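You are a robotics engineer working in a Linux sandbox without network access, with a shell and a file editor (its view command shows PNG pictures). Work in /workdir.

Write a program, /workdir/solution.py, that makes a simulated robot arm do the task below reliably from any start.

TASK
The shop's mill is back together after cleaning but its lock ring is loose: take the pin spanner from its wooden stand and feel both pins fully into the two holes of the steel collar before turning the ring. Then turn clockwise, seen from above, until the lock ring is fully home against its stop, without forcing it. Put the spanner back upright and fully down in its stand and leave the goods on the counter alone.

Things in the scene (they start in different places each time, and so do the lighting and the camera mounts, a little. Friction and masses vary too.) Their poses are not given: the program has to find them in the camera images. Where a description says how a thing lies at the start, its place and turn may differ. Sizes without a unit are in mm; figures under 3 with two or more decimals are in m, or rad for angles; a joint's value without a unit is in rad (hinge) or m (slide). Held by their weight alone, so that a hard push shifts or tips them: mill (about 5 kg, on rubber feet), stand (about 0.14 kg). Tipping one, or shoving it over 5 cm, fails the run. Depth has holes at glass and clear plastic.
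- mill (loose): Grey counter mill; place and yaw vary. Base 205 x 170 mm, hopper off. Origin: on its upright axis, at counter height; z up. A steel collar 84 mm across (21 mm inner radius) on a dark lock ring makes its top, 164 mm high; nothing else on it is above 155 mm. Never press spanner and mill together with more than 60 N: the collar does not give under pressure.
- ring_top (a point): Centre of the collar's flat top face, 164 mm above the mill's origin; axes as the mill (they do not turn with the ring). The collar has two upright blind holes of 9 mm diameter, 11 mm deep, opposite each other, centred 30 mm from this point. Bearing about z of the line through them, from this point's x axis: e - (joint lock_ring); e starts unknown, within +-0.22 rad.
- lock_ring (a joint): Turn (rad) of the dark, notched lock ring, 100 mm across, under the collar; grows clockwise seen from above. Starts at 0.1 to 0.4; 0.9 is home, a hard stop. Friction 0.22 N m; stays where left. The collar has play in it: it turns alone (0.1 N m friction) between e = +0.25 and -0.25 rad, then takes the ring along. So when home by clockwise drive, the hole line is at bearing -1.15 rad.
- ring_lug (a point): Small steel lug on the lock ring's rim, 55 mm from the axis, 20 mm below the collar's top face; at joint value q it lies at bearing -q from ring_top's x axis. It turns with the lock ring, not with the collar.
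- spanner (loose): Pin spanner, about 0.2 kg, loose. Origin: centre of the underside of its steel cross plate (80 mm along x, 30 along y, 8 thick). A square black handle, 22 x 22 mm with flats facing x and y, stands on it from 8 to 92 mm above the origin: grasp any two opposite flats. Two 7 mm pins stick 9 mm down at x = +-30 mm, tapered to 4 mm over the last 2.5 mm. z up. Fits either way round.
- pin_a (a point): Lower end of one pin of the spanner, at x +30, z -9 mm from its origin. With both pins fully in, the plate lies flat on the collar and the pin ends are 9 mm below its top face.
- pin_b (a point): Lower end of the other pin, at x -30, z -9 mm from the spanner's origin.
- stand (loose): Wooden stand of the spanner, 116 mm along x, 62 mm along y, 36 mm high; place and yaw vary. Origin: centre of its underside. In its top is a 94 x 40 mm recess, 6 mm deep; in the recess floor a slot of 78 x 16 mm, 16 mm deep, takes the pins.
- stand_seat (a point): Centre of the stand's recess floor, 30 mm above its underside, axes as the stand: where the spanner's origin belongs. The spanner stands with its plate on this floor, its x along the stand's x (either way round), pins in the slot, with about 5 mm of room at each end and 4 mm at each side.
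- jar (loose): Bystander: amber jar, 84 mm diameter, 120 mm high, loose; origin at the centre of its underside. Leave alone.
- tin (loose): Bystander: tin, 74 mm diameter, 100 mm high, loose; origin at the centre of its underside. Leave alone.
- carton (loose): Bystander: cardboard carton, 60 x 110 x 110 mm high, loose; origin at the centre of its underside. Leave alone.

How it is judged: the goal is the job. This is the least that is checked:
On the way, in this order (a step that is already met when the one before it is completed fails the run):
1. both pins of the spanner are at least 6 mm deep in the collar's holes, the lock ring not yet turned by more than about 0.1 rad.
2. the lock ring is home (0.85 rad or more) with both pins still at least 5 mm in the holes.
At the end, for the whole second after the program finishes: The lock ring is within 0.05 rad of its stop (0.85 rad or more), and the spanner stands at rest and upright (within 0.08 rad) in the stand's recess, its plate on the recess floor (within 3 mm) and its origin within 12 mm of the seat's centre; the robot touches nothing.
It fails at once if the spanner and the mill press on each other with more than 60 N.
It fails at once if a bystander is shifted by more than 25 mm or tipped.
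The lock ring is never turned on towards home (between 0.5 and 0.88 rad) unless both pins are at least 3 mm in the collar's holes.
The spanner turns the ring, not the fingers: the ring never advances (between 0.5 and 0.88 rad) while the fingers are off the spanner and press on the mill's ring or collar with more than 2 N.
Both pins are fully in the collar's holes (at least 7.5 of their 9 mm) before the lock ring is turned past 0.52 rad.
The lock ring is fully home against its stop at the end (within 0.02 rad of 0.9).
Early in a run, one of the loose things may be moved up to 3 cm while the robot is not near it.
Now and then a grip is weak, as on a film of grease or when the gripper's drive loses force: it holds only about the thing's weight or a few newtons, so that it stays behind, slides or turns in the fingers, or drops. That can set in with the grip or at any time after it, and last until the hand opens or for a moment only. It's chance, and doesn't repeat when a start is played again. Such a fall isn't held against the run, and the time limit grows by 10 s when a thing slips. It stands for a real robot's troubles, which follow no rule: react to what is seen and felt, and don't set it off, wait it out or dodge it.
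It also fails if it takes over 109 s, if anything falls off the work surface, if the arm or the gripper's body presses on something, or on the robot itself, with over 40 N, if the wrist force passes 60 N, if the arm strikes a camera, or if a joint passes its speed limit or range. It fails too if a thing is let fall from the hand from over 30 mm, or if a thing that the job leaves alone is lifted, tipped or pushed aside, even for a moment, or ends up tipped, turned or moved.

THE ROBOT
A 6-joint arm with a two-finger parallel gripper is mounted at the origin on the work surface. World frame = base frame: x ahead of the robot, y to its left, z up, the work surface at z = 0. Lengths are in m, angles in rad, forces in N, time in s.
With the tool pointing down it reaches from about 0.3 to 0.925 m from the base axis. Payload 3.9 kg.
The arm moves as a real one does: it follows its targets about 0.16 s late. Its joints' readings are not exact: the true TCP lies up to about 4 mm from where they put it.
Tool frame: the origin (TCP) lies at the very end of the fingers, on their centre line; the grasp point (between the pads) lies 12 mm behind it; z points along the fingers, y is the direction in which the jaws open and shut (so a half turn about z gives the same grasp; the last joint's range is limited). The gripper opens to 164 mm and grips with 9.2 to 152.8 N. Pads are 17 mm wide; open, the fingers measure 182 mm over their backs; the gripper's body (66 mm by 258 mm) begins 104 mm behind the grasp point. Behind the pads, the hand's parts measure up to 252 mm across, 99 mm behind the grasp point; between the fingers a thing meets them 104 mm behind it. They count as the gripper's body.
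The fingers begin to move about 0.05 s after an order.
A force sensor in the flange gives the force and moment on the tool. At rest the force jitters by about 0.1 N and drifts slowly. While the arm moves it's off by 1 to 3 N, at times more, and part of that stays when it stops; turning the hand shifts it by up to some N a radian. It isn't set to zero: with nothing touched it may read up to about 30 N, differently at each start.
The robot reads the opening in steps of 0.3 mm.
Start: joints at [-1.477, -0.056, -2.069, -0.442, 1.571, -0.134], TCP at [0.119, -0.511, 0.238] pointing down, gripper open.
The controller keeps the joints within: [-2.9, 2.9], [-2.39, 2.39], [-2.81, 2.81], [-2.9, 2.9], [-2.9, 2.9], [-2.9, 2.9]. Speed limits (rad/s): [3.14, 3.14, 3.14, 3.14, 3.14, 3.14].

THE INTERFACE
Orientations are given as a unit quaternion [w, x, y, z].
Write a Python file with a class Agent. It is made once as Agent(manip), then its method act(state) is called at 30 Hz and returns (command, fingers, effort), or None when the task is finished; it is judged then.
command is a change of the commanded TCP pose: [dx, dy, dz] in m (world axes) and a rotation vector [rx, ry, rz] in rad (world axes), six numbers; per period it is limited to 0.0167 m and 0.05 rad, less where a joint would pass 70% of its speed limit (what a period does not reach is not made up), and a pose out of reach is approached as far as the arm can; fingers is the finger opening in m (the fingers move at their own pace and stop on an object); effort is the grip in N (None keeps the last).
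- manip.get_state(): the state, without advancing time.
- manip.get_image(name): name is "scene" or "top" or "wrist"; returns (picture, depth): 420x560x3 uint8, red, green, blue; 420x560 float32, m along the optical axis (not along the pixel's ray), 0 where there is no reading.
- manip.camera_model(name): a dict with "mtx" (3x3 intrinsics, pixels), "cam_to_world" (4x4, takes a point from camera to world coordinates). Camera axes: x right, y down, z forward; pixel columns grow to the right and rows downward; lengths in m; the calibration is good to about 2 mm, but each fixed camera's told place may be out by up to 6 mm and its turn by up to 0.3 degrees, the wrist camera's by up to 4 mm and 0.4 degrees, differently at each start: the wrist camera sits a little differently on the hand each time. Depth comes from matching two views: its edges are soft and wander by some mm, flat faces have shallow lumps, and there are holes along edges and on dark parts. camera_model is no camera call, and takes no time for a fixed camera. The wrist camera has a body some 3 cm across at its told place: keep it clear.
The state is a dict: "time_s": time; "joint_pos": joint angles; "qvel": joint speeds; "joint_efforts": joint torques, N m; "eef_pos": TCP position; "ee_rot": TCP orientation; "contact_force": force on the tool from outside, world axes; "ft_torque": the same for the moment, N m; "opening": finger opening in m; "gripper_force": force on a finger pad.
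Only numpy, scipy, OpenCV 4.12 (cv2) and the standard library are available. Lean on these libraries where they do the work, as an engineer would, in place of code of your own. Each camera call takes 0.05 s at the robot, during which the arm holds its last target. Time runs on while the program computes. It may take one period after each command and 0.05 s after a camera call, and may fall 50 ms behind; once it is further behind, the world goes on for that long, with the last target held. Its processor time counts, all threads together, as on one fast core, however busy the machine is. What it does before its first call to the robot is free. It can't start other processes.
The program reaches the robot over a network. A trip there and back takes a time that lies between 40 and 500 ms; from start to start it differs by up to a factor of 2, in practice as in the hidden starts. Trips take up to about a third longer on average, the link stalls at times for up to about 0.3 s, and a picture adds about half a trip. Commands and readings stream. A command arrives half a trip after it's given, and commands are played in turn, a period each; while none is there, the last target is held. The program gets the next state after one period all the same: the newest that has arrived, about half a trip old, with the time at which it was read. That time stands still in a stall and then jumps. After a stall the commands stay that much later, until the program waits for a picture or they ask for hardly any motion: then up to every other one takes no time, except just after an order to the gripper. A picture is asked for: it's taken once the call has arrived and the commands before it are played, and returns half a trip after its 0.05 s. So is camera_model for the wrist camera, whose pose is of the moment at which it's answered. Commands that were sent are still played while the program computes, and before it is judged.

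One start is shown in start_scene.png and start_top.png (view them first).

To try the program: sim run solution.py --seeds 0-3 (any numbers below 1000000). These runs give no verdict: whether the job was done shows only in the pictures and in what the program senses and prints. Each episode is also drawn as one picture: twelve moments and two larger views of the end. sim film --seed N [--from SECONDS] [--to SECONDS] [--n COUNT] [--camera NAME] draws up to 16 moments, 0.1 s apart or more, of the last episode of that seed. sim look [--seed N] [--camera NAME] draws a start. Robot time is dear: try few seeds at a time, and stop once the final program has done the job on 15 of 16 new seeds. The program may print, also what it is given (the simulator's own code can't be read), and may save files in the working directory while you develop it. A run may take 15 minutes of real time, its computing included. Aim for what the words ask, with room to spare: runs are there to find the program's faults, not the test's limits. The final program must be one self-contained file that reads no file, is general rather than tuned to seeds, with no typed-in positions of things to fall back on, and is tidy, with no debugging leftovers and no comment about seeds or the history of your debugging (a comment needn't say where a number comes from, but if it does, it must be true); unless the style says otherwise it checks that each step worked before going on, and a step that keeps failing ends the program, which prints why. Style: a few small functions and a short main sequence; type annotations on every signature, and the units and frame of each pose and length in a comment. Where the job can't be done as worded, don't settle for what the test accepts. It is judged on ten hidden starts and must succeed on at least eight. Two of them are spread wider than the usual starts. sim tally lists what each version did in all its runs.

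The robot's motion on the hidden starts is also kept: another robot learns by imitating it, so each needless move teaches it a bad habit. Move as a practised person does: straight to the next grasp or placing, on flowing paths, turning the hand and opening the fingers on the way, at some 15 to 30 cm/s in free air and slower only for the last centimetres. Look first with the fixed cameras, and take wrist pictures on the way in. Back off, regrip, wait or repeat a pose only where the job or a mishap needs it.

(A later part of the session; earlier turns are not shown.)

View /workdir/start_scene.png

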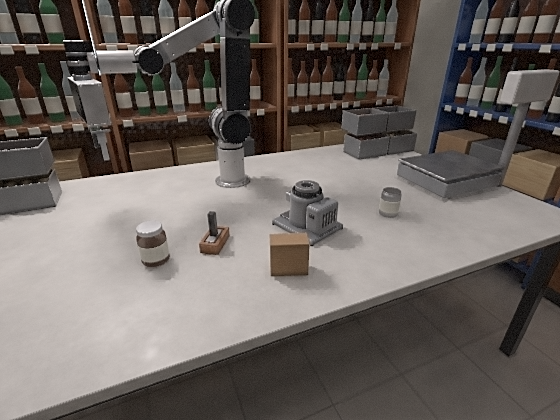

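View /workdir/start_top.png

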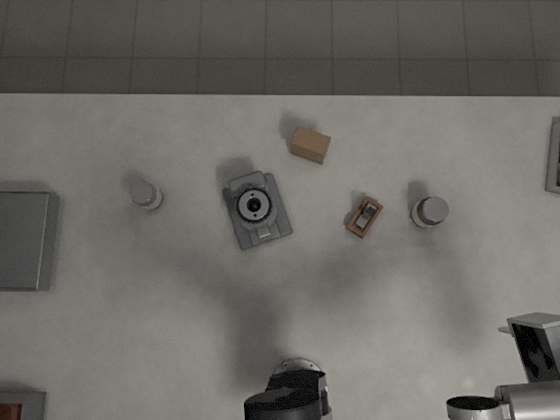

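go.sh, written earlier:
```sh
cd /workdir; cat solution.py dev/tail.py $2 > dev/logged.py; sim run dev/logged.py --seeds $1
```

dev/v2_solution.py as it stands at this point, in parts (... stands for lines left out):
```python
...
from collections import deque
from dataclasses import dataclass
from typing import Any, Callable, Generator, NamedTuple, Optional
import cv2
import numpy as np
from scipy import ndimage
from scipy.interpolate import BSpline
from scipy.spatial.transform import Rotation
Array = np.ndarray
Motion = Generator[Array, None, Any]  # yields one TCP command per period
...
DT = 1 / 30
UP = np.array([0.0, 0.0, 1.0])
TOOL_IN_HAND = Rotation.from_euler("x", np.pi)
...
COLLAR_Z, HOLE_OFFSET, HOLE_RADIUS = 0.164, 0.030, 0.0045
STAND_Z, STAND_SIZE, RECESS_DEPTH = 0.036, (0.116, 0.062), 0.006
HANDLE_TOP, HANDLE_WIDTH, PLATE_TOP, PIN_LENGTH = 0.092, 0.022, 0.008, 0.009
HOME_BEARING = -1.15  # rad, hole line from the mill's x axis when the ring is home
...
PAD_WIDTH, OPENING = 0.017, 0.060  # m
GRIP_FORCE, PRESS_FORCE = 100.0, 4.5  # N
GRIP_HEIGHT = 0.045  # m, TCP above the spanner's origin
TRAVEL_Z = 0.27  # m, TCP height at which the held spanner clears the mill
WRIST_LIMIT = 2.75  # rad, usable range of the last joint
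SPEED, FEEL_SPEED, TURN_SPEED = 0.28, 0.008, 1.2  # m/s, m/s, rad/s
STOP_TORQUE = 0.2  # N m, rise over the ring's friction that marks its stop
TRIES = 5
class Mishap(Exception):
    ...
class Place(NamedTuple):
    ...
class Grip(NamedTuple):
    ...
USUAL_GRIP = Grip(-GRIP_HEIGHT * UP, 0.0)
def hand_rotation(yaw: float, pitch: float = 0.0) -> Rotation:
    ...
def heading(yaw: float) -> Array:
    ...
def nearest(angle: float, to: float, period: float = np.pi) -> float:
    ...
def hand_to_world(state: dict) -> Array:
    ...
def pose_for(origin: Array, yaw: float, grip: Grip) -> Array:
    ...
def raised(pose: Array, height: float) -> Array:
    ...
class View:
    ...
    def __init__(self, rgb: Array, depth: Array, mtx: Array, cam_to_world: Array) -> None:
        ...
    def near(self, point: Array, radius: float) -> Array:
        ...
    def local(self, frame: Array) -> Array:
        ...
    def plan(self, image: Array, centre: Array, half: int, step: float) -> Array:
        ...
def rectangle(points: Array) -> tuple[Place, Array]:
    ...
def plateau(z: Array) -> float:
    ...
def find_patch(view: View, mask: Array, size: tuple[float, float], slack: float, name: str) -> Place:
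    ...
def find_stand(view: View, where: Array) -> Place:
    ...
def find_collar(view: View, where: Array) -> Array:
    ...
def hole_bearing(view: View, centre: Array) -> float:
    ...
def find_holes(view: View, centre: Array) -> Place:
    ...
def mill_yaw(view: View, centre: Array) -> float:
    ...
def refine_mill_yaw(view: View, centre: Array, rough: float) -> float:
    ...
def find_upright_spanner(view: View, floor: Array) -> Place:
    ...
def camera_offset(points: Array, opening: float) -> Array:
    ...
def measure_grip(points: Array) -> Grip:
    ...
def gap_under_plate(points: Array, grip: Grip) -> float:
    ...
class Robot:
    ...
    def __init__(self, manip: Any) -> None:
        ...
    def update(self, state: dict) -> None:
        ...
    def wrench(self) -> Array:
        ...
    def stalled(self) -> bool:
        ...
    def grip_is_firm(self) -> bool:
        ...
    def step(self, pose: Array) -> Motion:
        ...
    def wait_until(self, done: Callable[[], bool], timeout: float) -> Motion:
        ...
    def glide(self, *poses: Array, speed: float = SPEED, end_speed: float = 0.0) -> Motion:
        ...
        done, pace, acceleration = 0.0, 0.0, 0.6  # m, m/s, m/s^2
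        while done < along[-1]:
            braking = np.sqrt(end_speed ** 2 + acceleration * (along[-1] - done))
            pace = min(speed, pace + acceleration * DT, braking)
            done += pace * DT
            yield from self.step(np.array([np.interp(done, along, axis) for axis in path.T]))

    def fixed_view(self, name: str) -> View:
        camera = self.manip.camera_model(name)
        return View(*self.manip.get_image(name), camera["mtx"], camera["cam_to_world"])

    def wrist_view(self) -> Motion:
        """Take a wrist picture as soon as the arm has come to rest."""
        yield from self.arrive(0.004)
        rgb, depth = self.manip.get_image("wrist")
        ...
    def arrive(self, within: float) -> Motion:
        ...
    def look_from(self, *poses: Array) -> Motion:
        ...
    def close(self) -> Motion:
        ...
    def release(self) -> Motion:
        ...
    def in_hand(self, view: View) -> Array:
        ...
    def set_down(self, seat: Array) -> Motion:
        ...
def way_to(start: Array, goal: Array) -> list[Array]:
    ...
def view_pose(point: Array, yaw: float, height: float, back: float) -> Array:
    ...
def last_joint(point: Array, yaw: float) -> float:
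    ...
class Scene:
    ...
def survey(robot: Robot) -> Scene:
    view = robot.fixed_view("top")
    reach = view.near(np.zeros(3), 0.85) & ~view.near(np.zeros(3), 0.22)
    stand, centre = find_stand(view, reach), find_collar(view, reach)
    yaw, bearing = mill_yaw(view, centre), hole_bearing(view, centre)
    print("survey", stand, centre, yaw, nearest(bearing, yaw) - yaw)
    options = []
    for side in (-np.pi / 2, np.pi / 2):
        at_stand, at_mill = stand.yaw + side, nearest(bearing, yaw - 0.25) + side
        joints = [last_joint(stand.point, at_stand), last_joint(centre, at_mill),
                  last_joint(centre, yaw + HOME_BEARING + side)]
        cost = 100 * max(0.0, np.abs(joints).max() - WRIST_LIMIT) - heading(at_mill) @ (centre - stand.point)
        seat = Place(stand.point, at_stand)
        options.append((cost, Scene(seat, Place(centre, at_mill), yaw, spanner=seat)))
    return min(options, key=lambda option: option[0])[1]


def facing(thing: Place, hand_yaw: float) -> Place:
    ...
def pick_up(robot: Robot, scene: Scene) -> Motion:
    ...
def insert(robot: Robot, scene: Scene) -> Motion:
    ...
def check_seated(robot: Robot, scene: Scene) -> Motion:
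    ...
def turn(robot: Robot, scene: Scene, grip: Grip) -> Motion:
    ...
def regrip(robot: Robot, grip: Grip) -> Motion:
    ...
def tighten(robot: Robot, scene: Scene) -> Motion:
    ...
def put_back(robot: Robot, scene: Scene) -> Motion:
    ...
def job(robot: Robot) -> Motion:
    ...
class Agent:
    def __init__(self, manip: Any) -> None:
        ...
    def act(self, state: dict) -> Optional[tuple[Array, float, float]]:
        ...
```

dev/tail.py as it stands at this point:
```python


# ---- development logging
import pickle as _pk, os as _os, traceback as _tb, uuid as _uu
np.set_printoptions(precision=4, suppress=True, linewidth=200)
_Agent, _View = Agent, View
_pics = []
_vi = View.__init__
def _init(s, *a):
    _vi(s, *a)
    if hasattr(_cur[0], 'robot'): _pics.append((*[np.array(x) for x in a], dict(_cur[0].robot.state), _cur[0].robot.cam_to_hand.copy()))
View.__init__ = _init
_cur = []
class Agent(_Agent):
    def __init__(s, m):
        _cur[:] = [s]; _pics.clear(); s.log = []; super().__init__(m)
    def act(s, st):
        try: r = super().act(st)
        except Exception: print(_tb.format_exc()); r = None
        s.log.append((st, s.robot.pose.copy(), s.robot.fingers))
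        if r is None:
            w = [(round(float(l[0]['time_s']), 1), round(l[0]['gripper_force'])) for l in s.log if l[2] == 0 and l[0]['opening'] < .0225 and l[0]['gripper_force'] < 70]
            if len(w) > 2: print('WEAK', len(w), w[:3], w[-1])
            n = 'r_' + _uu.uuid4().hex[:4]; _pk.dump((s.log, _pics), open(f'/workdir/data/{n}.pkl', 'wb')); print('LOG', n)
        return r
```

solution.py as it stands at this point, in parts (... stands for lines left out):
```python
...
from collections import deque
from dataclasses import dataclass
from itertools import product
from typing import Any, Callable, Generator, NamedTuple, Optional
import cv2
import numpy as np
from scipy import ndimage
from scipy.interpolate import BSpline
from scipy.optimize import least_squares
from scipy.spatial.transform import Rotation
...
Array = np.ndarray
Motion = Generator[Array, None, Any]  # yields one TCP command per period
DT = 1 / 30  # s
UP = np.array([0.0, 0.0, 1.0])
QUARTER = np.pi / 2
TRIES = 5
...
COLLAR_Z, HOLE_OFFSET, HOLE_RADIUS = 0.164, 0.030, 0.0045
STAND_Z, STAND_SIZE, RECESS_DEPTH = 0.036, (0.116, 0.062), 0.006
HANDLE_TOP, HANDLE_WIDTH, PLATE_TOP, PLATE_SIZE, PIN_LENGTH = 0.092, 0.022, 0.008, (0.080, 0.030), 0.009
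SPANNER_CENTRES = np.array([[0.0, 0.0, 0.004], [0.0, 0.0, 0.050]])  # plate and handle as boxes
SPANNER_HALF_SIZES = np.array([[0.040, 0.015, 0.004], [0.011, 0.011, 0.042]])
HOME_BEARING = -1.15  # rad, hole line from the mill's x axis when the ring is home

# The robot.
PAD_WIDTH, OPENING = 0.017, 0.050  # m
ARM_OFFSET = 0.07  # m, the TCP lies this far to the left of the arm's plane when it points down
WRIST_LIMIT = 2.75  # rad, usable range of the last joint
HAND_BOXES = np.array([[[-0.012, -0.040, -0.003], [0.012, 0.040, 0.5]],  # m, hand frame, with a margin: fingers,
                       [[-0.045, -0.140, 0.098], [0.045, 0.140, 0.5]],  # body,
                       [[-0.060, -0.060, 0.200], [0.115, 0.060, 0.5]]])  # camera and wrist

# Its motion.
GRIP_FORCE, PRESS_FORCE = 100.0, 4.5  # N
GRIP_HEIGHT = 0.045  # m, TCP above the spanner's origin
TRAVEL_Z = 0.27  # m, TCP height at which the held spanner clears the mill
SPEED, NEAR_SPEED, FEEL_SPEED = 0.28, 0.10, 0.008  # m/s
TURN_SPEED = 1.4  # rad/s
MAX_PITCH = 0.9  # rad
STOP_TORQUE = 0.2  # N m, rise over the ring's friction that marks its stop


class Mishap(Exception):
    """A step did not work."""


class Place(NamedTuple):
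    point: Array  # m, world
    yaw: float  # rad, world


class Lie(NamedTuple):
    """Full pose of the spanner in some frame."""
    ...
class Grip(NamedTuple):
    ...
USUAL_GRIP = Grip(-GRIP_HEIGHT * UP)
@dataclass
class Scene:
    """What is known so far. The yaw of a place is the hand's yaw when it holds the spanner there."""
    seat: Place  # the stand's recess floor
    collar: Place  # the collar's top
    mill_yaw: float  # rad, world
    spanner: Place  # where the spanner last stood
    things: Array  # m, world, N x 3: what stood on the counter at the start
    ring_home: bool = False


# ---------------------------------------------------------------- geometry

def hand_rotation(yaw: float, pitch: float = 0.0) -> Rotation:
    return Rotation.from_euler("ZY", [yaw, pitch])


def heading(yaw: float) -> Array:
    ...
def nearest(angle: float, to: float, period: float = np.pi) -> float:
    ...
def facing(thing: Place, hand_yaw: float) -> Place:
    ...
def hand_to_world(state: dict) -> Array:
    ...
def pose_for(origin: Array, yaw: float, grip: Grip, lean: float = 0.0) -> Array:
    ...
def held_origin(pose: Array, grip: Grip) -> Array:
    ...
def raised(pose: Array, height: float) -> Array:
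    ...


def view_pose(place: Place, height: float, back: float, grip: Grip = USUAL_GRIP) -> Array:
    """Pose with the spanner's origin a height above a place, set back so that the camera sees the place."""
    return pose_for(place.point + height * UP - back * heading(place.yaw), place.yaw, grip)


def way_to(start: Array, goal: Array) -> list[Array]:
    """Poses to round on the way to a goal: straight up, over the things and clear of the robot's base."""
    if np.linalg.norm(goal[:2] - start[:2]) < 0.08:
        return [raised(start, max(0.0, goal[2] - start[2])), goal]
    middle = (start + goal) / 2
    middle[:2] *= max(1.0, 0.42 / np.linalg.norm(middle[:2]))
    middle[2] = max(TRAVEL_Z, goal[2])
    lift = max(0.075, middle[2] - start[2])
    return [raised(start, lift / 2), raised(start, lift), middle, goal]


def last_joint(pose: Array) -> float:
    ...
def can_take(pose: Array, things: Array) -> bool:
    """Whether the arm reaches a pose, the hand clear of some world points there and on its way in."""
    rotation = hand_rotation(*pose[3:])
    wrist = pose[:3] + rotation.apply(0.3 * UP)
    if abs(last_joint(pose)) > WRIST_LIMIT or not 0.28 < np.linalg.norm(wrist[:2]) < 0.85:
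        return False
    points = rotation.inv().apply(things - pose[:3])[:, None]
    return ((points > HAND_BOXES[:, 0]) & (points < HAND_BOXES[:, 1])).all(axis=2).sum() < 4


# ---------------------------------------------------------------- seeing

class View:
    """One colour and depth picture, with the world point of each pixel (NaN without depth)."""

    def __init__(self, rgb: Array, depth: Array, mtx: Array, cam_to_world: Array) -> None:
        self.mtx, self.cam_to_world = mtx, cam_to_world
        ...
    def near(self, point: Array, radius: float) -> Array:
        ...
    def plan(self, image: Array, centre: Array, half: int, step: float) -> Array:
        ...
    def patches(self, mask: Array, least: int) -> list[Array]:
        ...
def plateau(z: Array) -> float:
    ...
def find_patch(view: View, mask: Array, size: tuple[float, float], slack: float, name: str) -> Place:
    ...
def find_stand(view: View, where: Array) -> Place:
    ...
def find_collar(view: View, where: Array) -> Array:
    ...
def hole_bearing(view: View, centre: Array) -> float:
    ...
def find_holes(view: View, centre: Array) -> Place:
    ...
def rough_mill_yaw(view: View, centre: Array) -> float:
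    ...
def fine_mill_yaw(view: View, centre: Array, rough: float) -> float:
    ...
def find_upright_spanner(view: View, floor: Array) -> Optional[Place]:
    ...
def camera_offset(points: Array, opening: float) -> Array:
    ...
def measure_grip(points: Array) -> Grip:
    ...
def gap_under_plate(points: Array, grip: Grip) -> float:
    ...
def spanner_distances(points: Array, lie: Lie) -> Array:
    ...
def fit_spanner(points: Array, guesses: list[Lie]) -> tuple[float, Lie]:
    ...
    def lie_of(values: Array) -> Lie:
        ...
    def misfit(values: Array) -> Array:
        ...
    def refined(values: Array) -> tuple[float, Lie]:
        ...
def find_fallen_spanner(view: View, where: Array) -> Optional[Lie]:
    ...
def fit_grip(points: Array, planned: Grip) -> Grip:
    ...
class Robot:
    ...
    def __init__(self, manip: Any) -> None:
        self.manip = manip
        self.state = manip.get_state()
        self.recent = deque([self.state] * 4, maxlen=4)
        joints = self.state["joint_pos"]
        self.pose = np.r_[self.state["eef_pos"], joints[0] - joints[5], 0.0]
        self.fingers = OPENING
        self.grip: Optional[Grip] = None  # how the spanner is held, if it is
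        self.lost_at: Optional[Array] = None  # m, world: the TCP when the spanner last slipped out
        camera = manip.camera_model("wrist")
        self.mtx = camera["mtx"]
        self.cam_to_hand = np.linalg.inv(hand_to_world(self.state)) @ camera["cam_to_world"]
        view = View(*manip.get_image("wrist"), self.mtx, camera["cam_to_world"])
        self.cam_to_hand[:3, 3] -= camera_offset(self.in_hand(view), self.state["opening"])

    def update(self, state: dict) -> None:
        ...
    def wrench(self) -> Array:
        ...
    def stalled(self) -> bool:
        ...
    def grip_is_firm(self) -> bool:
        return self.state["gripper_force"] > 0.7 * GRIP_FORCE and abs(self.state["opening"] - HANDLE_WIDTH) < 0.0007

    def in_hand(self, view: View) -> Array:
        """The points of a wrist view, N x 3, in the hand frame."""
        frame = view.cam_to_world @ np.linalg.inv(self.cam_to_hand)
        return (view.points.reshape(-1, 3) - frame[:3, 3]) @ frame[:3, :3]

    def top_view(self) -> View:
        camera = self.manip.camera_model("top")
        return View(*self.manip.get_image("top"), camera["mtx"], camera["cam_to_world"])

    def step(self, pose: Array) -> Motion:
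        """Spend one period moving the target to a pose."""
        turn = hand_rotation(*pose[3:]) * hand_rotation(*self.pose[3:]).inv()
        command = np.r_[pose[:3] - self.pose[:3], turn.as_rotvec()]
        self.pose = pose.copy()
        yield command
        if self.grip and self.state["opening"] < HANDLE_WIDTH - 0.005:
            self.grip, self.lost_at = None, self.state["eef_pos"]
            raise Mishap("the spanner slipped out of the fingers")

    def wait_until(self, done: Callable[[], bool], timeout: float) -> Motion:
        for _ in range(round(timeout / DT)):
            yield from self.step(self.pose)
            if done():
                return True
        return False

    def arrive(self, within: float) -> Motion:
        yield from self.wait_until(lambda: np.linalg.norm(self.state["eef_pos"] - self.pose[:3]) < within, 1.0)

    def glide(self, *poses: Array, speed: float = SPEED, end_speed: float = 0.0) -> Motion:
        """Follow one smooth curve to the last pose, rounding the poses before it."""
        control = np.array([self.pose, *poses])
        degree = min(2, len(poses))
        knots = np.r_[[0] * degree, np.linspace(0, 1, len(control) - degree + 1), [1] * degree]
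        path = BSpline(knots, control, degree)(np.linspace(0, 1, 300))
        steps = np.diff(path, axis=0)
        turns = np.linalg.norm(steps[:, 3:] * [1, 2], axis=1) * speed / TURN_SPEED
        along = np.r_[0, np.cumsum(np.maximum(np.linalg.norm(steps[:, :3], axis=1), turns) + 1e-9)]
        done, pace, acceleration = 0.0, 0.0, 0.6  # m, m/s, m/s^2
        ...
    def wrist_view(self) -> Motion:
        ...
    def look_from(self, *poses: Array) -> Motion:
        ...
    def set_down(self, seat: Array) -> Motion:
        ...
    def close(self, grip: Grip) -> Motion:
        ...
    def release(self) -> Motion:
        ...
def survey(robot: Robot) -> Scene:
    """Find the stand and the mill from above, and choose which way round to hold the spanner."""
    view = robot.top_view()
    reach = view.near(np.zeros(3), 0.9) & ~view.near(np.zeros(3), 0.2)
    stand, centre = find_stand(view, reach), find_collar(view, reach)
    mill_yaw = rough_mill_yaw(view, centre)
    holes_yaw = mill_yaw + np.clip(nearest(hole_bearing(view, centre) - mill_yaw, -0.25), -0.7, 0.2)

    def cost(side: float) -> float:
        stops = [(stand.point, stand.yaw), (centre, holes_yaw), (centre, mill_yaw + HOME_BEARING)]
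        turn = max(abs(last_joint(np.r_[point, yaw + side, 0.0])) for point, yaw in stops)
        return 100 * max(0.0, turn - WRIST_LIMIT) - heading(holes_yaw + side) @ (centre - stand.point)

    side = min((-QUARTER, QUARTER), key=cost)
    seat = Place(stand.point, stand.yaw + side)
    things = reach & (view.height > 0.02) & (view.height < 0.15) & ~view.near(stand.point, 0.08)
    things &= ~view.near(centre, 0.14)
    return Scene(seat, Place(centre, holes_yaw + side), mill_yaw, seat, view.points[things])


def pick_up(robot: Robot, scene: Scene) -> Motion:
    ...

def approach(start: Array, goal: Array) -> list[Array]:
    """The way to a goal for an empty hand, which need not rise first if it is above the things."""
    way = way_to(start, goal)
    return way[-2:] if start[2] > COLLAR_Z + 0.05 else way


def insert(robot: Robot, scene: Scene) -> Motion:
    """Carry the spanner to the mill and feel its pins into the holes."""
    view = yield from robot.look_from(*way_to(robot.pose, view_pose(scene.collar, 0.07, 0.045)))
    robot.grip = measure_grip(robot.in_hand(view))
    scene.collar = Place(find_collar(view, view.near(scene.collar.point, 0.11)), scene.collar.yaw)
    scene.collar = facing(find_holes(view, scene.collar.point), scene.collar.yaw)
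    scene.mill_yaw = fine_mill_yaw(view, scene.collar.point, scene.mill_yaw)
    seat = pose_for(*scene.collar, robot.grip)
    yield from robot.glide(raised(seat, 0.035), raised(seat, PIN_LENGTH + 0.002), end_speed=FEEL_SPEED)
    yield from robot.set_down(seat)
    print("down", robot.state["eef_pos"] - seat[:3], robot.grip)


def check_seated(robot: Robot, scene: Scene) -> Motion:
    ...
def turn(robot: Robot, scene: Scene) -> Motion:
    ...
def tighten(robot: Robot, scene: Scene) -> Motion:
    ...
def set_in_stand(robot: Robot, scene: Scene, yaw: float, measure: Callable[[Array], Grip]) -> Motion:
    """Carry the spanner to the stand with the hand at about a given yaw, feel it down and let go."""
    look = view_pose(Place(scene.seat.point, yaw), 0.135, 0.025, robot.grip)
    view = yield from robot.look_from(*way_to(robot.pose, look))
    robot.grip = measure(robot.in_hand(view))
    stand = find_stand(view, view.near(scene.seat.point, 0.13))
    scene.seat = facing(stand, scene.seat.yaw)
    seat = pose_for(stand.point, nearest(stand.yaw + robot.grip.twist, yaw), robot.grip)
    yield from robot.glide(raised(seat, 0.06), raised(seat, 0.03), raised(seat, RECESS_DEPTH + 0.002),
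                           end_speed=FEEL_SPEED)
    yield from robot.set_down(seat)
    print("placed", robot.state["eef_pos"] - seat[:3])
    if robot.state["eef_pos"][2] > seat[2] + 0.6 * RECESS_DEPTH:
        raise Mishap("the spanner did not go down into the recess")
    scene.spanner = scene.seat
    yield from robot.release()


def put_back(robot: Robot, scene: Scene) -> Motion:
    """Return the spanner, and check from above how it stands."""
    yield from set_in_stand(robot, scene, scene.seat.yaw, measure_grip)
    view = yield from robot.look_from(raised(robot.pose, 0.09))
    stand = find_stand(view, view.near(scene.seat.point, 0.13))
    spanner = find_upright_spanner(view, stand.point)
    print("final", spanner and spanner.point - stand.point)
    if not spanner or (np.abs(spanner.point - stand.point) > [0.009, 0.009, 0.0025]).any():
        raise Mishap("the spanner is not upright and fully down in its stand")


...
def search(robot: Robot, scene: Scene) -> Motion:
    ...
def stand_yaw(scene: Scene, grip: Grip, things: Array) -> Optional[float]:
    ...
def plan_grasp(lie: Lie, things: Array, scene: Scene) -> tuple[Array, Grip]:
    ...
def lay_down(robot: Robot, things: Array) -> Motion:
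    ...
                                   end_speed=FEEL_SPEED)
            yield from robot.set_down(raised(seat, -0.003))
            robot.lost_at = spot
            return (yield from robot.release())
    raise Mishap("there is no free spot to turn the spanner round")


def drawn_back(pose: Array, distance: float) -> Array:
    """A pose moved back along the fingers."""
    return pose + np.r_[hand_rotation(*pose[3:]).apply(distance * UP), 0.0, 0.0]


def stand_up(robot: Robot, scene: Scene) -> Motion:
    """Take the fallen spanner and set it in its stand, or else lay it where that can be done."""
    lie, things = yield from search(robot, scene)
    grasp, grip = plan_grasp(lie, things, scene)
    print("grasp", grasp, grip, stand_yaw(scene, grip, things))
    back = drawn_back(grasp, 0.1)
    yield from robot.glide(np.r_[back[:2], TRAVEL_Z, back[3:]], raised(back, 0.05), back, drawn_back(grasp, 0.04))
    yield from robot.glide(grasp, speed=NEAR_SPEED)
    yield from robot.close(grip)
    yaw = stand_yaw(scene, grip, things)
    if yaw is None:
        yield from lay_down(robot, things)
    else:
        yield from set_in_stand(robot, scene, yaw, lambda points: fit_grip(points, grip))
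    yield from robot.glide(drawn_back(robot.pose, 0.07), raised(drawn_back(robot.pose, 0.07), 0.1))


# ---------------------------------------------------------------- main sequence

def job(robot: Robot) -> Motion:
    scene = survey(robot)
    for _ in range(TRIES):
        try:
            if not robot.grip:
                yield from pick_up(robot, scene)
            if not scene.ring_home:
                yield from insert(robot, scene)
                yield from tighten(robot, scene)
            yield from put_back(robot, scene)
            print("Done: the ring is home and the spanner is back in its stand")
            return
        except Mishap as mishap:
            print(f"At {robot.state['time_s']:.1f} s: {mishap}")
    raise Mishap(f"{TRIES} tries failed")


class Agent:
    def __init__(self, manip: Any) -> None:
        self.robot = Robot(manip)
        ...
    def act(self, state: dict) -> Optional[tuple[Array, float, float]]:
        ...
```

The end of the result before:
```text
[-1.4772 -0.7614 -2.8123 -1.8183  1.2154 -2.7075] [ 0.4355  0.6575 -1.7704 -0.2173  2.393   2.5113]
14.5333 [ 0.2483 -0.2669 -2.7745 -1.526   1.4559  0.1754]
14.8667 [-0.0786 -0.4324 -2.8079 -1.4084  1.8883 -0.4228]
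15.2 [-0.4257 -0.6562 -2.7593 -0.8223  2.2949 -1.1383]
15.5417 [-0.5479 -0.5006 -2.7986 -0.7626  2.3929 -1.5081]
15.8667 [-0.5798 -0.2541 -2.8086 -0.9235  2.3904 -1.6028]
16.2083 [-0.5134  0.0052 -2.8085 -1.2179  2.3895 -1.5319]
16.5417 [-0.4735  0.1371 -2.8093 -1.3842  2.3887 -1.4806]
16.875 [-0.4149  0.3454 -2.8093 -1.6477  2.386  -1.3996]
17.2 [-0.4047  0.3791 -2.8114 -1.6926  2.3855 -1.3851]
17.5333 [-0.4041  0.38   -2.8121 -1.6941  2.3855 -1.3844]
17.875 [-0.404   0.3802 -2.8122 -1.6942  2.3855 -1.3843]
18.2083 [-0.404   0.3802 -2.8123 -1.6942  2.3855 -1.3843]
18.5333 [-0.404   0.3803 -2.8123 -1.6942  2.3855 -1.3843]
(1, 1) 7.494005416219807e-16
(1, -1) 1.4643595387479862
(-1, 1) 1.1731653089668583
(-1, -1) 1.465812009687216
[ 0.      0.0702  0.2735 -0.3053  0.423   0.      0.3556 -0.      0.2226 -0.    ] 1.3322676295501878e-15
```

```bash
cd /workdir; python3 - <<'E'
s=open('solution.py').read()
def cut(a,b,new):
    global s
    i=s.index(a);j=s.index(b,i) if b else len(s);s=s[:i]+new+s[j:]
def rep(a,b):
    global s
    assert s.count(a)==1,a
    s=s.replace(a,b)
cut('ARM_OFFSET =','WRIST_LIMIT','''SHOULDER_Z, ARM_OFFSET = 0.2735, 0.070  # m, the shoulder's height and the arm's offset to the left
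WRIST_LINK, HAND_LENGTH = 0.223, 0.305  # m, from the fourth joint to the wrist centre, and on to the TCP
ELBOW_SPAN = (0.17, 0.74)  # m, usable distance from the shoulder to the fourth joint
''')
rep('''class Place(NamedTuple):''','''class Slip(Mishap):
    """The spanner has left the fingers."""


class Place(NamedTuple):''')
rep('''    things: Array  # m, world, N x 3: what stood on the counter at the start
    ring_home: bool = False
''','''    ring_home: bool = False
    stowed: bool = False  # whether the spanner has been set in the stand
    fallen_near: Optional[Array] = None  # m, world: where to seek the spanner if it has fallen
''')
cut('def way_to','# ---------------------------------------------------------------- seeing','''def drawn_back(pose: Array, distance: float) -> Array:
    """A pose moved back along the fingers."""
    return pose + np.r_[hand_rotation(*pose[3:]).apply(distance * UP), 0.0, 0.0]


def way_to(start: Array, goal: Array, loaded: bool = True) -> list[Array]:
    """Poses to round on the way to a goal: straight up, then hand down over the things and round the base."""
    if np.linalg.norm(goal[:2] - start[:2]) < 0.08 and np.abs(goal[3:] - start[3:]).max() < 0.5:
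        return [raised(start, max(0.0, goal[2] - start[2])), goal]
    height = max(TRAVEL_Z, goal[2])
    lift = max(0.075, height - start[2])
    up = [raised(start, lift / 2), np.r_[start[:2], start[2] + lift, start[3], 0.0]]
    middle = np.r_[(start[:2] + goal[:2]) / 2, height, (start[3] + goal[3]) / 2, 0.0]
    middle[:2] *= max(1.0, 0.42 / np.linalg.norm(middle[:2]))
    over = [np.r_[goal[:2], height, goal[3], 0.0]] if abs(goal[4]) > 0.2 else []
    return (up if loaded or start[2] < COLLAR_Z + 0.05 else []) + [middle, *over, goal]


def arm_posture(pose: Array) -> tuple[float, float]:
    """At a pose: the distance from the shoulder to the fourth joint (m) and the last joint's angle (rad)."""
    x, y, z = drawn_back(pose, HAND_LENGTH)[:3]
    out = np.sqrt(max(x ** 2 + y ** 2 - ARM_OFFSET ** 2, 0.0))
    first = np.arctan2(y, x) - np.arctan2(ARM_OFFSET, out)
    droop, _, spin = hand_rotation(pose[3] - first, pose[4]).as_euler("YXZ")
    span = np.hypot(max(out - WRIST_LINK * np.cos(droop), 0.0), z - SHOULDER_Z + WRIST_LINK * np.sin(droop))
    return float(span), nearest(-spin, first - pose[3], 2 * np.pi)


def can_take(pose: Array, things: Array) -> bool:
    """Whether the arm reaches a pose and the way in to it, with the hand clear of some world points."""
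    for stop in (pose, drawn_back(pose, 0.06), raised(pose, 0.13)):
        span, last_joint = arm_posture(stop)
        if abs(last_joint) > WRIST_LIMIT or not ELBOW_SPAN[0] < span < ELBOW_SPAN[1]:
            return False
    points = hand_rotation(*pose[3:]).inv().apply(things - pose[:3])[:, None]
    return ((points > HAND_BOXES[:, 0]) & (points < HAND_BOXES[:, 1])).all(axis=2).sum() < 4


''')
rep("        self.lost_at: Optional[Array] = None  # m, world: the TCP when the spanner last slipped out\n","        self.obstacles = np.empty((0, 3))  # m, world: points to keep a slanted hand clear of\n")
rep('''        self.fingers = OPENING
        self.grip:''','''        self.rotation = hand_rotation(*self.pose[3:])  # the hand's turn as commanded so far
        self.fingers = OPENING
        self.grip:''')
rep('''    def top_view(self) -> View:
        camera = self.manip.camera_model("top")
        return View(*self.manip.get_image("top"),''','''    def fixed_view(self, name: str) -> View:
        camera = self.manip.camera_model(name)
        return View(*self.manip.get_image(name),''')
cut('        turn = hand_rotation(*pose[3:])','    def wait_until','''        turn = (hand_rotation(*pose[3:]) * self.rotation.inv()).as_rotvec()
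        turn *= 0.05 / max(0.05, np.linalg.norm(turn))
        command = np.r_[pose[:3] - self.pose[:3], turn]
        self.pose, self.rotation = pose.copy(), Rotation.from_rotvec(turn) * self.rotation
        yield command
        if self.grip and self.state["opening"] < HANDLE_WIDTH - 0.005:
            self.grip = None
            raise Slip("the spanner slipped out of the fingers")

''')
cut('    def arrive','    def glide','''    def arrive(self, within: float) -> Motion:
        """Wait until the TCP is within a distance of its target."""
        if not (yield from self.wait_until(lambda: np.linalg.norm(self.state["eef_pos"] - self.pose[:3]) < within, 1.5)):
            self.pose[:3] = self.state["eef_pos"]
            self.rotation = Rotation.from_matrix(hand_to_world(self.state)[:3, :3])
            raise Mishap("the arm did not reach its target")

''')
rep("view = robot.top_view()",'view = robot.fixed_view("top")')
rep("abs(last_joint(np.r_[point, yaw + side, 0.0]))","abs(arm_posture(np.r_[point, yaw + side, 0.0])[1])")
cut('    things = reach &','def insert','''    return Scene(seat, Place(centre, holes_yaw + side), mill_yaw, spanner=seat)


def pick_up(robot: Robot, scene: Scene) -> Motion:
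    """Look at the standing spanner from above and take it by the handle, unless it is held already."""
    if robot.grip:
        return
    robot.fingers = OPENING
    view = yield from robot.look_from(*way_to(robot.pose, view_pose(scene.spanner, 0.105, 0.01), loaded=False))
    spanner = find_upright_spanner(view, scene.spanner.point)
    if spanner is None:
        scene.fallen_near = scene.spanner.point
        raise Mishap("the spanner does not stand where it was")
    scene.spanner, scene.stowed = facing(spanner, scene.spanner.yaw), False
    grasp = pose_for(*scene.spanner, USUAL_GRIP)
    yield from robot.glide(raised(grasp, 0.08), raised(grasp, 0.05), grasp)
    yield from robot.close(USUAL_GRIP)


''')
rep('''    scene.spanner = scene.seat
    yield from robot.release()
''','''    scene.spanner, scene.stowed, scene.fallen_near = scene.seat, True, None
    yield from robot.release()
''')
cut('def put_back','class Agent','''def check_stowed(robot: Robot, scene: Scene) -> Motion:
    """Take the hand up and away, and see that the spanner stands fully down in the recess."""
    view = yield from robot.look_from(*way_to(robot.pose, view_pose(scene.seat, 0.09, 0.0), loaded=False))
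    stand = find_stand(view, view.near(scene.seat.point, 0.13))
    spanner = find_upright_spanner(view, stand.point)
    print("final", spanner and spanner.point - stand.point)
    if not spanner or (np.abs(spanner.point - stand.point) > [0.008, 0.008, 0.0025]).any():
        scene.stowed = False
        raise Mishap("the spanner is not upright and fully down in its stand")


# ---------------------------------------------------------------- a spanner that has fallen

def search(robot: Robot, scene: Scene) -> Motion:
    """Look around for the spanner and note what is in the way; returns its world pose."""
    robot.fingers = OPENING
    for point, yaw in (Place(scene.fallen_near, robot.pose[3]), scene.seat, scene.collar):
        look = view_pose(Place(point * [1, 1, 0], yaw), 0.25, 0.03)
        view = yield from robot.look_from(*way_to(robot.pose, look, loaded=False))
        below = (view.height < look[2] - 0.03) & view.near(point, 0.3)
        if lie := find_fallen_spanner(view, below):
            break
    else:
        raise Mishap("the spanner is nowhere to be seen")
    lie = Lie(lie.origin - view.counter_z * UP, lie.rotation)
    clouds = []
    for view, lowest, margin in ((view, 0.01, 0.012), (robot.fixed_view("top"), 0.02, 0.03),
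                                 (robot.fixed_view("scene"), 0.05, 0.03)):
        points = view.points[(view.height > lowest) & (view.height < 0.2) & view.near(lie.origin, 0.7)][::3]
        points -= view.counter_z * UP
        clouds.append(points[spanner_distances(points, lie).min(axis=1) > margin])
    robot.obstacles, scene.fallen_near = np.vstack(clouds), lie.origin
    return lie


def stand_yaw(scene: Scene, grip: Grip, obstacles: Array) -> Optional[float]:
    """A yaw of the hand at which a grip can set the spanner in its stand, if there is one."""
    if not -MAX_PITCH <= grip.tilt <= 0.3:  # tilted the other way, the plate is hidden from the camera
        return None
    yaws = scene.seat.yaw + QUARTER - grip.twist + np.pi * np.array([0, -1, 1])
    tall = obstacles[obstacles[:, 2] > 0.05]
    return next((yaw for yaw in yaws if can_take(pose_for(scene.seat.point, yaw, grip), tall)), None)


def plan_grasp(scene: Scene, lie: Lie, obstacles: Array) -> tuple[Array, Grip]:
    """A free grasp of the handle: one that can set the spanner in its stand, or else one from above."""
    long_side, short_side, handle = lie.rotation.as_matrix().T
    twist, jaws = (QUARTER, long_side) if abs(long_side[2]) < abs(short_side[2]) + 0.3 else (0.0, short_side)
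    if abs(handle[2]) < 0.7:
        jaws = np.cross(handle, UP)
    grasps = []
    for turns, pitch, along in product(range(-2, 3), np.linspace(-MAX_PITCH, MAX_PITCH, 13), (0.055, 0.07, 0.04)):
        yaw = np.arctan2(jaws[1], jaws[0]) + QUARTER + turns * np.pi
        tilt = float(np.arctan2(handle @ heading(yaw), handle[2]) - pitch)
        pose = np.r_[lie.origin + along * handle, yaw, pitch]
        if abs(tilt) < 1.9 and can_take(pose, obstacles):
            grasps.append((pose, Grip(hand_rotation(0.0, tilt).apply(-along * UP), tilt, twist)))
    if not grasps:
        raise Mishap("the spanner lies where the hand cannot take it")
    direct = [grasp for grasp in grasps if stand_yaw(scene, grasp[1], obstacles) is not None]
    if direct:
        return min(direct, key=lambda grasp: grasp[0][4] ** 2 + 1.5 * grasp[1].tilt ** 2)
    return min(grasps, key=lambda grasp: abs(grasp[0][4]) + 0.1 * (grasp[1].tilt > 0))


def lay_down(robot: Robot, scene: Scene) -> Motion:
    """Lay the spanner on the nearest free spot of the counter that leaves room for a slanted grasp."""
    grip, obstacles = robot.grip, robot.obstacles
    lean = np.copysign(QUARTER, grip.tilt)
    height = PLATE_SIZE[1 if grip.twist else 0] / 2  # m, of the origin when it lies
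    spots = [np.array([x, y, height]) for x, y in product(np.arange(0.35, 0.7, 0.04), np.arange(-0.4, 0.41, 0.04))]
    spots.sort(key=lambda spot: np.linalg.norm(spot - robot.pose[:3]))
    free = (spot for spot in spots if np.linalg.norm((obstacles - spot)[:, :2], axis=1).min() > 0.07)
    for spot in free:
        for yaw in robot.pose[3] + np.array([0, 1, -1, 2, -2, 3, -3, 4, -4]) * np.pi / 4:
            seat = pose_for(spot, yaw, grip, lean)
            regrasp = np.r_[seat[:3], nearest(yaw + np.pi * (lean > 0), 0.0, 2 * np.pi), -MAX_PITCH]
            if all(can_take(pose + [0, 0, 0, turn, 0], obstacles) for pose, turn in product((seat, regrasp), (-0.15, 0.15))):
                yield from robot.glide(*way_to(robot.pose, raised(seat, 0.22)), raised(seat, 0.1), raised(seat, 0.012),
                                       end_speed=FEEL_SPEED)
                yield from robot.set_down(raised(seat, -0.003))
                scene.fallen_near = spot
                return (yield from robot.release())
    raise Mishap("there is no free spot to turn the spanner round")


def stand_up(robot: Robot, scene: Scene) -> Motion:
    """Take the fallen spanner and set it in its stand, laying it down once more if the hand needs the room."""
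    for _ in range(3):
        if not robot.grip:
            lie = yield from search(robot, scene)
            grasp, grip = plan_grasp(scene, lie, robot.obstacles)
            print("grasp", grasp, grip, stand_yaw(scene, grip, robot.obstacles))
            back = drawn_back(grasp, 0.06)
            yield from robot.glide(*way_to(robot.pose, raised(back, 0.1), loaded=False), back, drawn_back(grasp, 0.03))
            yield from robot.glide(grasp, speed=NEAR_SPEED)
            yield from robot.close(grip)
        grip, yaw = robot.grip, stand_yaw(scene, robot.grip, robot.obstacles)
        if yaw is None:
            yield from lay_down(robot, scene)
        else:
            yield from set_in_stand(robot, scene, yaw, lambda points: fit_grip(points, grip))
        yield from robot.glide(drawn_back(robot.pose, 0.06), raised(drawn_back(robot.pose, 0.06), 0.06))
        if scene.fallen_near is None:
            return
    raise Mishap("the spanner cannot be stood up")


# ---------------------------------------------------------------- main sequence

def remaining_steps(robot: Robot, scene: Scene) -> Motion:
    if scene.fallen_near is not None:
        yield from stand_up(robot, scene)
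    if not scene.ring_home:
        yield from pick_up(robot, scene)
        yield from insert(robot, scene)
        yield from tighten(robot, scene)
    if not scene.stowed:
        yield from pick_up(robot, scene)
        yield from set_in_stand(robot, scene, scene.seat.yaw, measure_grip)
    yield from check_stowed(robot, scene)


def job(robot: Robot) -> Motion:
    scene = survey(robot)
    for _ in range(TRIES):
        try:
            yield from remaining_steps(robot, scene)
            print("Done: the ring is home and the spanner is back in its stand")
            return
        except Mishap as mishap:
            print(f"At {robot.state['time_s']:.1f} s: {mishap}")
            tcp = robot.state["eef_pos"]
            if isinstance(mishap, Slip) and np.linalg.norm((tcp - scene.spanner.point)[:2]) > 0.03:
                scene.fallen_near = tcp
    raise Mishap(f"{TRIES} tries failed")


''')
open('solution.py','w').write(s)
t=open('dev/tail.py').read()
t=t.replace("        if r is None:\n","        if len(_pics) > 3 and len(_pics) != getattr(s, 'np', 0) and any(l[1][2] > .29 for l in s.log[-3:]) and r is not None:\n            s.np = len(_pics); _pk.dump(([], _pics[-3:]), open(f'/workdir/data/s_{_uu.uuid4().hex[:4]}.pkl', 'wb'))\n        if r is None:\n")
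open('dev/tail.py','w').write(t)
E
python3 - <<'E'
import sys,pickle;sys.path.insert(0,'/workdir')
from solution import *
for l in pickle.load(open('/workdir/data/r_719a.pkl','rb'))[0][400:520:20]:
    s=l[0];H=hand_to_world(s);y,p,r=Rotation.from_matrix(H[:3,:3]).as_euler('ZYX');q=s['joint_pos']
    print(arm_posture(np.r_[H[:3,3],y,p]),np.sqrt(.423**2+.3556**2+2*.423*.3556*np.cos(q[2])),q[5])
E
bash dev/go.sh 11-14 dev/drop1.py
```

```text
(0.16572390930253303, -1.3964301319761592) 0.16852038022212013 -1.4051989007940058
(0.11417966750021695, -1.4929082278117085) 0.1451681593063941 -1.5710760575473983
(0.11427710400890329, -1.3326231594191595) 0.14490731478934268 -1.4376689242100087
(0.11698790655664064, -1.2715886873311684) 0.14402535040166384 -1.384581757154441
(0.11669880417057402, -1.270281813184541) 0.14391634059943423 -1.384264338696527
(0.11668021776612689, -1.2702153293091925) 0.1439103147638705 -1.3842612349592105
seed 11: ran (37.55 s, 1.64 s of it while the program computed)
  peaks (forces smoothed over 0.04 s; joint_speed as a share of its limit): {'wrist_N': 19.99, 'joint_speed': 0.46}
  printed:
    DROP at 24 [ 0.4093 -0.2517  0.2336  1.1314  0.    ]
    At 7.3 s: the spanner slipped out of the fingers
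    patch 539 [ 0.428  -0.252   0.0837] [0.0073 0.0103 0.0351]
    fit 0.6807980049875312 [ 0.4264 -0.2571  0.0301] [-0.1154  0.0548  0.9918]
    grasp [ 0.42   -0.2541  0.0887  1.1234 -0.    ] Grip(origin=array([ 0.   ,  0.   , -0.055]), tilt=-0.0005505040696178575, twist=1.5707963267948966) 1.1582363217927432
    fit grip 0.9681093394077449 [ 0.0006  0.001  -0.0631] [0.012  0.0032 0.9999] Grip(origin=array([ 0.   ,  0.   , -0.055]), tilt=-0.0005505040696178575, twist=1.5707963267948966)
    placed [ 0.0005 -0.0006  0.0003]
    down [0.0004 0.0003 0.    ] Grip(origin=array([-0.0005,  0.    , -0.0441]), tilt=0.0, twist=1.5707963267948966)
    gap -8.570814334367752e-05
    turned -0.053375825425121266 0.20121895771673864 True
    placed [ 0.0004 -0.0009  0.0006]
    final [ 0.0025 -0.0002  0.    ]
    Done: the ring is home and the spanner is back in its stand
    LOG r_503c
seed 12: ran (44.41 s, 1.63 s of it while the program computed)
  peaks (forces smoothed over 0.04 s; joint_speed as a share of its limit): {'wrist_N': 5.68, 'joint_speed': 0.45}
  printed:
    DROP at 40 [ 0.5313  0.1468  0.2802 -2.0568  0.    ]
    At 9.7 s: the spanner slipped out of the fingers
    patch 912 [0.4407 0.0933 0.0188] [0.0032 0.008  0.0243]
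    fit 0.8612565445026178 [0.4847 0.1161 0.0117] [-0.8766 -0.4795 -0.0417]
    grasp [ 0.4365  0.0898  0.0126  0.5005 -0.    ] Grip(origin=array([0.055 , 0.    , 0.0023]), tilt=-1.6124618360423453, twist=1.5707963267948966) None
    At 18.5 s: the fingers get no firm hold on the handle
    patch 715 [0.4419 0.0963 0.0185] [0.0034 0.0071 0.0248]
    fit 0.8595238095238096 [0.4831 0.1192 0.0118] [-0.8635 -0.5019 -0.0495]
    grasp [ 0.4356  0.0916  0.0121  0.5265 -0.    ] Grip(origin=array([0.0549, 0.    , 0.0027]), tilt=-1.6203279255321, twist=1.5707963267948966) None
    At 26.7 s: the fingers get no firm hold on the handle
    patch 735 [0.4408 0.0976 0.0185] [0.0039 0.0067 0.0242]
    fit 0.8236658932714617 [0.4824 0.1212 0.0118] [-0.8713 -0.488  -0.051 ]
    grasp [0.4475 0.1017 0.0128 0.5106 0.15  ] Grip(origin=array([0.0392, 0.    , 0.008 ]), tilt=-1.7718074277467841, twist=1.5707963267948966) None
    At 34.9 s: the fingers get no firm hold on the handle
    patch 725 [0.4403 0.1014 0.0182] [0.004  0.007  0.0243]
    fit 0.8412322274881516 [0.4821 0.1232 0.0118] [-0.878  -0.4762 -0.0479]
    grasp [0.447  0.1042 0.0129 0.4969 0.15  ] Grip(origin=array([0.0392, 0.    , 0.0079]), tilt=-1.7687402571032087, twist=1.5707963267948966) None
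    At 42.9 s: the fingers get no firm hold on the handle
    Stopped: 5 tries failed
    WEAK 17 [(9.6, 0), (17.7, 30), (17.7, 25)] (33.8, 32)
    LOG r_5be0
seed 13: ran (54.5 s, 1.19 s of it while the program computed)
  peaks (forces smoothed over 0.04 s; joint_speed as a share of its limit): {'wrist_N': 11.29, 'joint_speed': 0.42}
  printed:
    DROP at 28 [ 0.5287  0.2334  0.2631 -2.2022  0.    ]
    At 8.8 s: the spanner slipped out of the fingers
    patch 1038 [0.4769 0.2395 0.0449] [0.0074 0.0108 0.0297]
    fit 0.8828125 [0.4584 0.2206 0.0095] [0.3561 0.5962 0.7195]
    grasp [ 0.4727  0.2444  0.0381 -2.1235  0.15  ] Grip(origin=array([ 0.0318,  0.    , -0.0243]), tilt=-0.9176470965374801, twist=1.5707963267948966) None
    At 16.9 s: the fingers get no firm hold on the handle
    patch 1088 [0.4738 0.2394 0.0425] [0.0087 0.0138 0.0299]
    fit 0.9103260869565217 [0.4567 0.2204 0.0095] [0.3304 0.6144 0.7165]
    grasp [ 0.4798  0.2634  0.0591 -2.0751 -0.45  ] Grip(origin=array([ 0.0222,  0.    , -0.0664]), tilt=-0.32203239602642253, twist=1.5707963267948966) -2.1741180946262357
    fit grip 0.9786223277909739 [ 0.0225  0.0009 -0.0659] [-0.3255 -0.0084  0.9455] Grip(origin=array([ 0.0222,  0.    , -0.0664]), tilt=-0.32203239602642253, twist=1.5707963267948966)
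    placed [0.0004 0.0004 0.0012]
    down [ 0.0003 -0.0004 -0.0004] Grip(origin=array([-0.0001,  0.    , -0.0447]), tilt=0.0, twist=1.5707963267948966)
    gap -0.0001171164494168514
    Taking a fresh hold on the spanner
    gap 2.8744714146808348e-05
    turned -0.06804170553176148 0.47370612778805526 True
    placed [0.0005 0.0004 0.0001]
    final [-0.0003  0.001  -0.0001]
    Done: the ring is home and the spanner is back in its stand
    WEAK 190 [(7.1, 19), (8.4, 37), (8.7, 0)] (39.6, 38)
    LOG r_9198
seed 14: ran (30.37 s, 0.34 s of it while the program computed)
  peaks (forces smoothed over 0.04 s; joint_speed as a share of its limit): {'wrist_N': 19.01, 'joint_speed': 0.24}
  printed:
    DROP at 18 [ 0.6294  0.2386  0.18   -1.3511  0.    ]
    At 8.2 s: the spanner slipped out of the fingers
    down [ 0.0003 -0.0002  0.0003] Grip(origin=array([ 0.0001,  0.    , -0.0443]), tilt=0.0, twist=1.5707963267948966)
    gap 0.00018702176850711807
    turned -0.0811963531016966 0.4067266878278555 True
    placed [0.0005 0.0004 0.0005]
    final [ 0.0011  0.0003 -0.0003]
    Done: the ring is home and the spanner is back in its stand
    LOG r_2d40
seed 11 drawn, picture: /workdir/pics/film_31_11.png
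seed 12 drawn, picture: /workdir/pics/film_31_12.png
seed 13 drawn, picture: /workdir/pics/film_31_13.png
seed 14 drawn, picture: /workdir/pics/film_31_14.png
4 run
```

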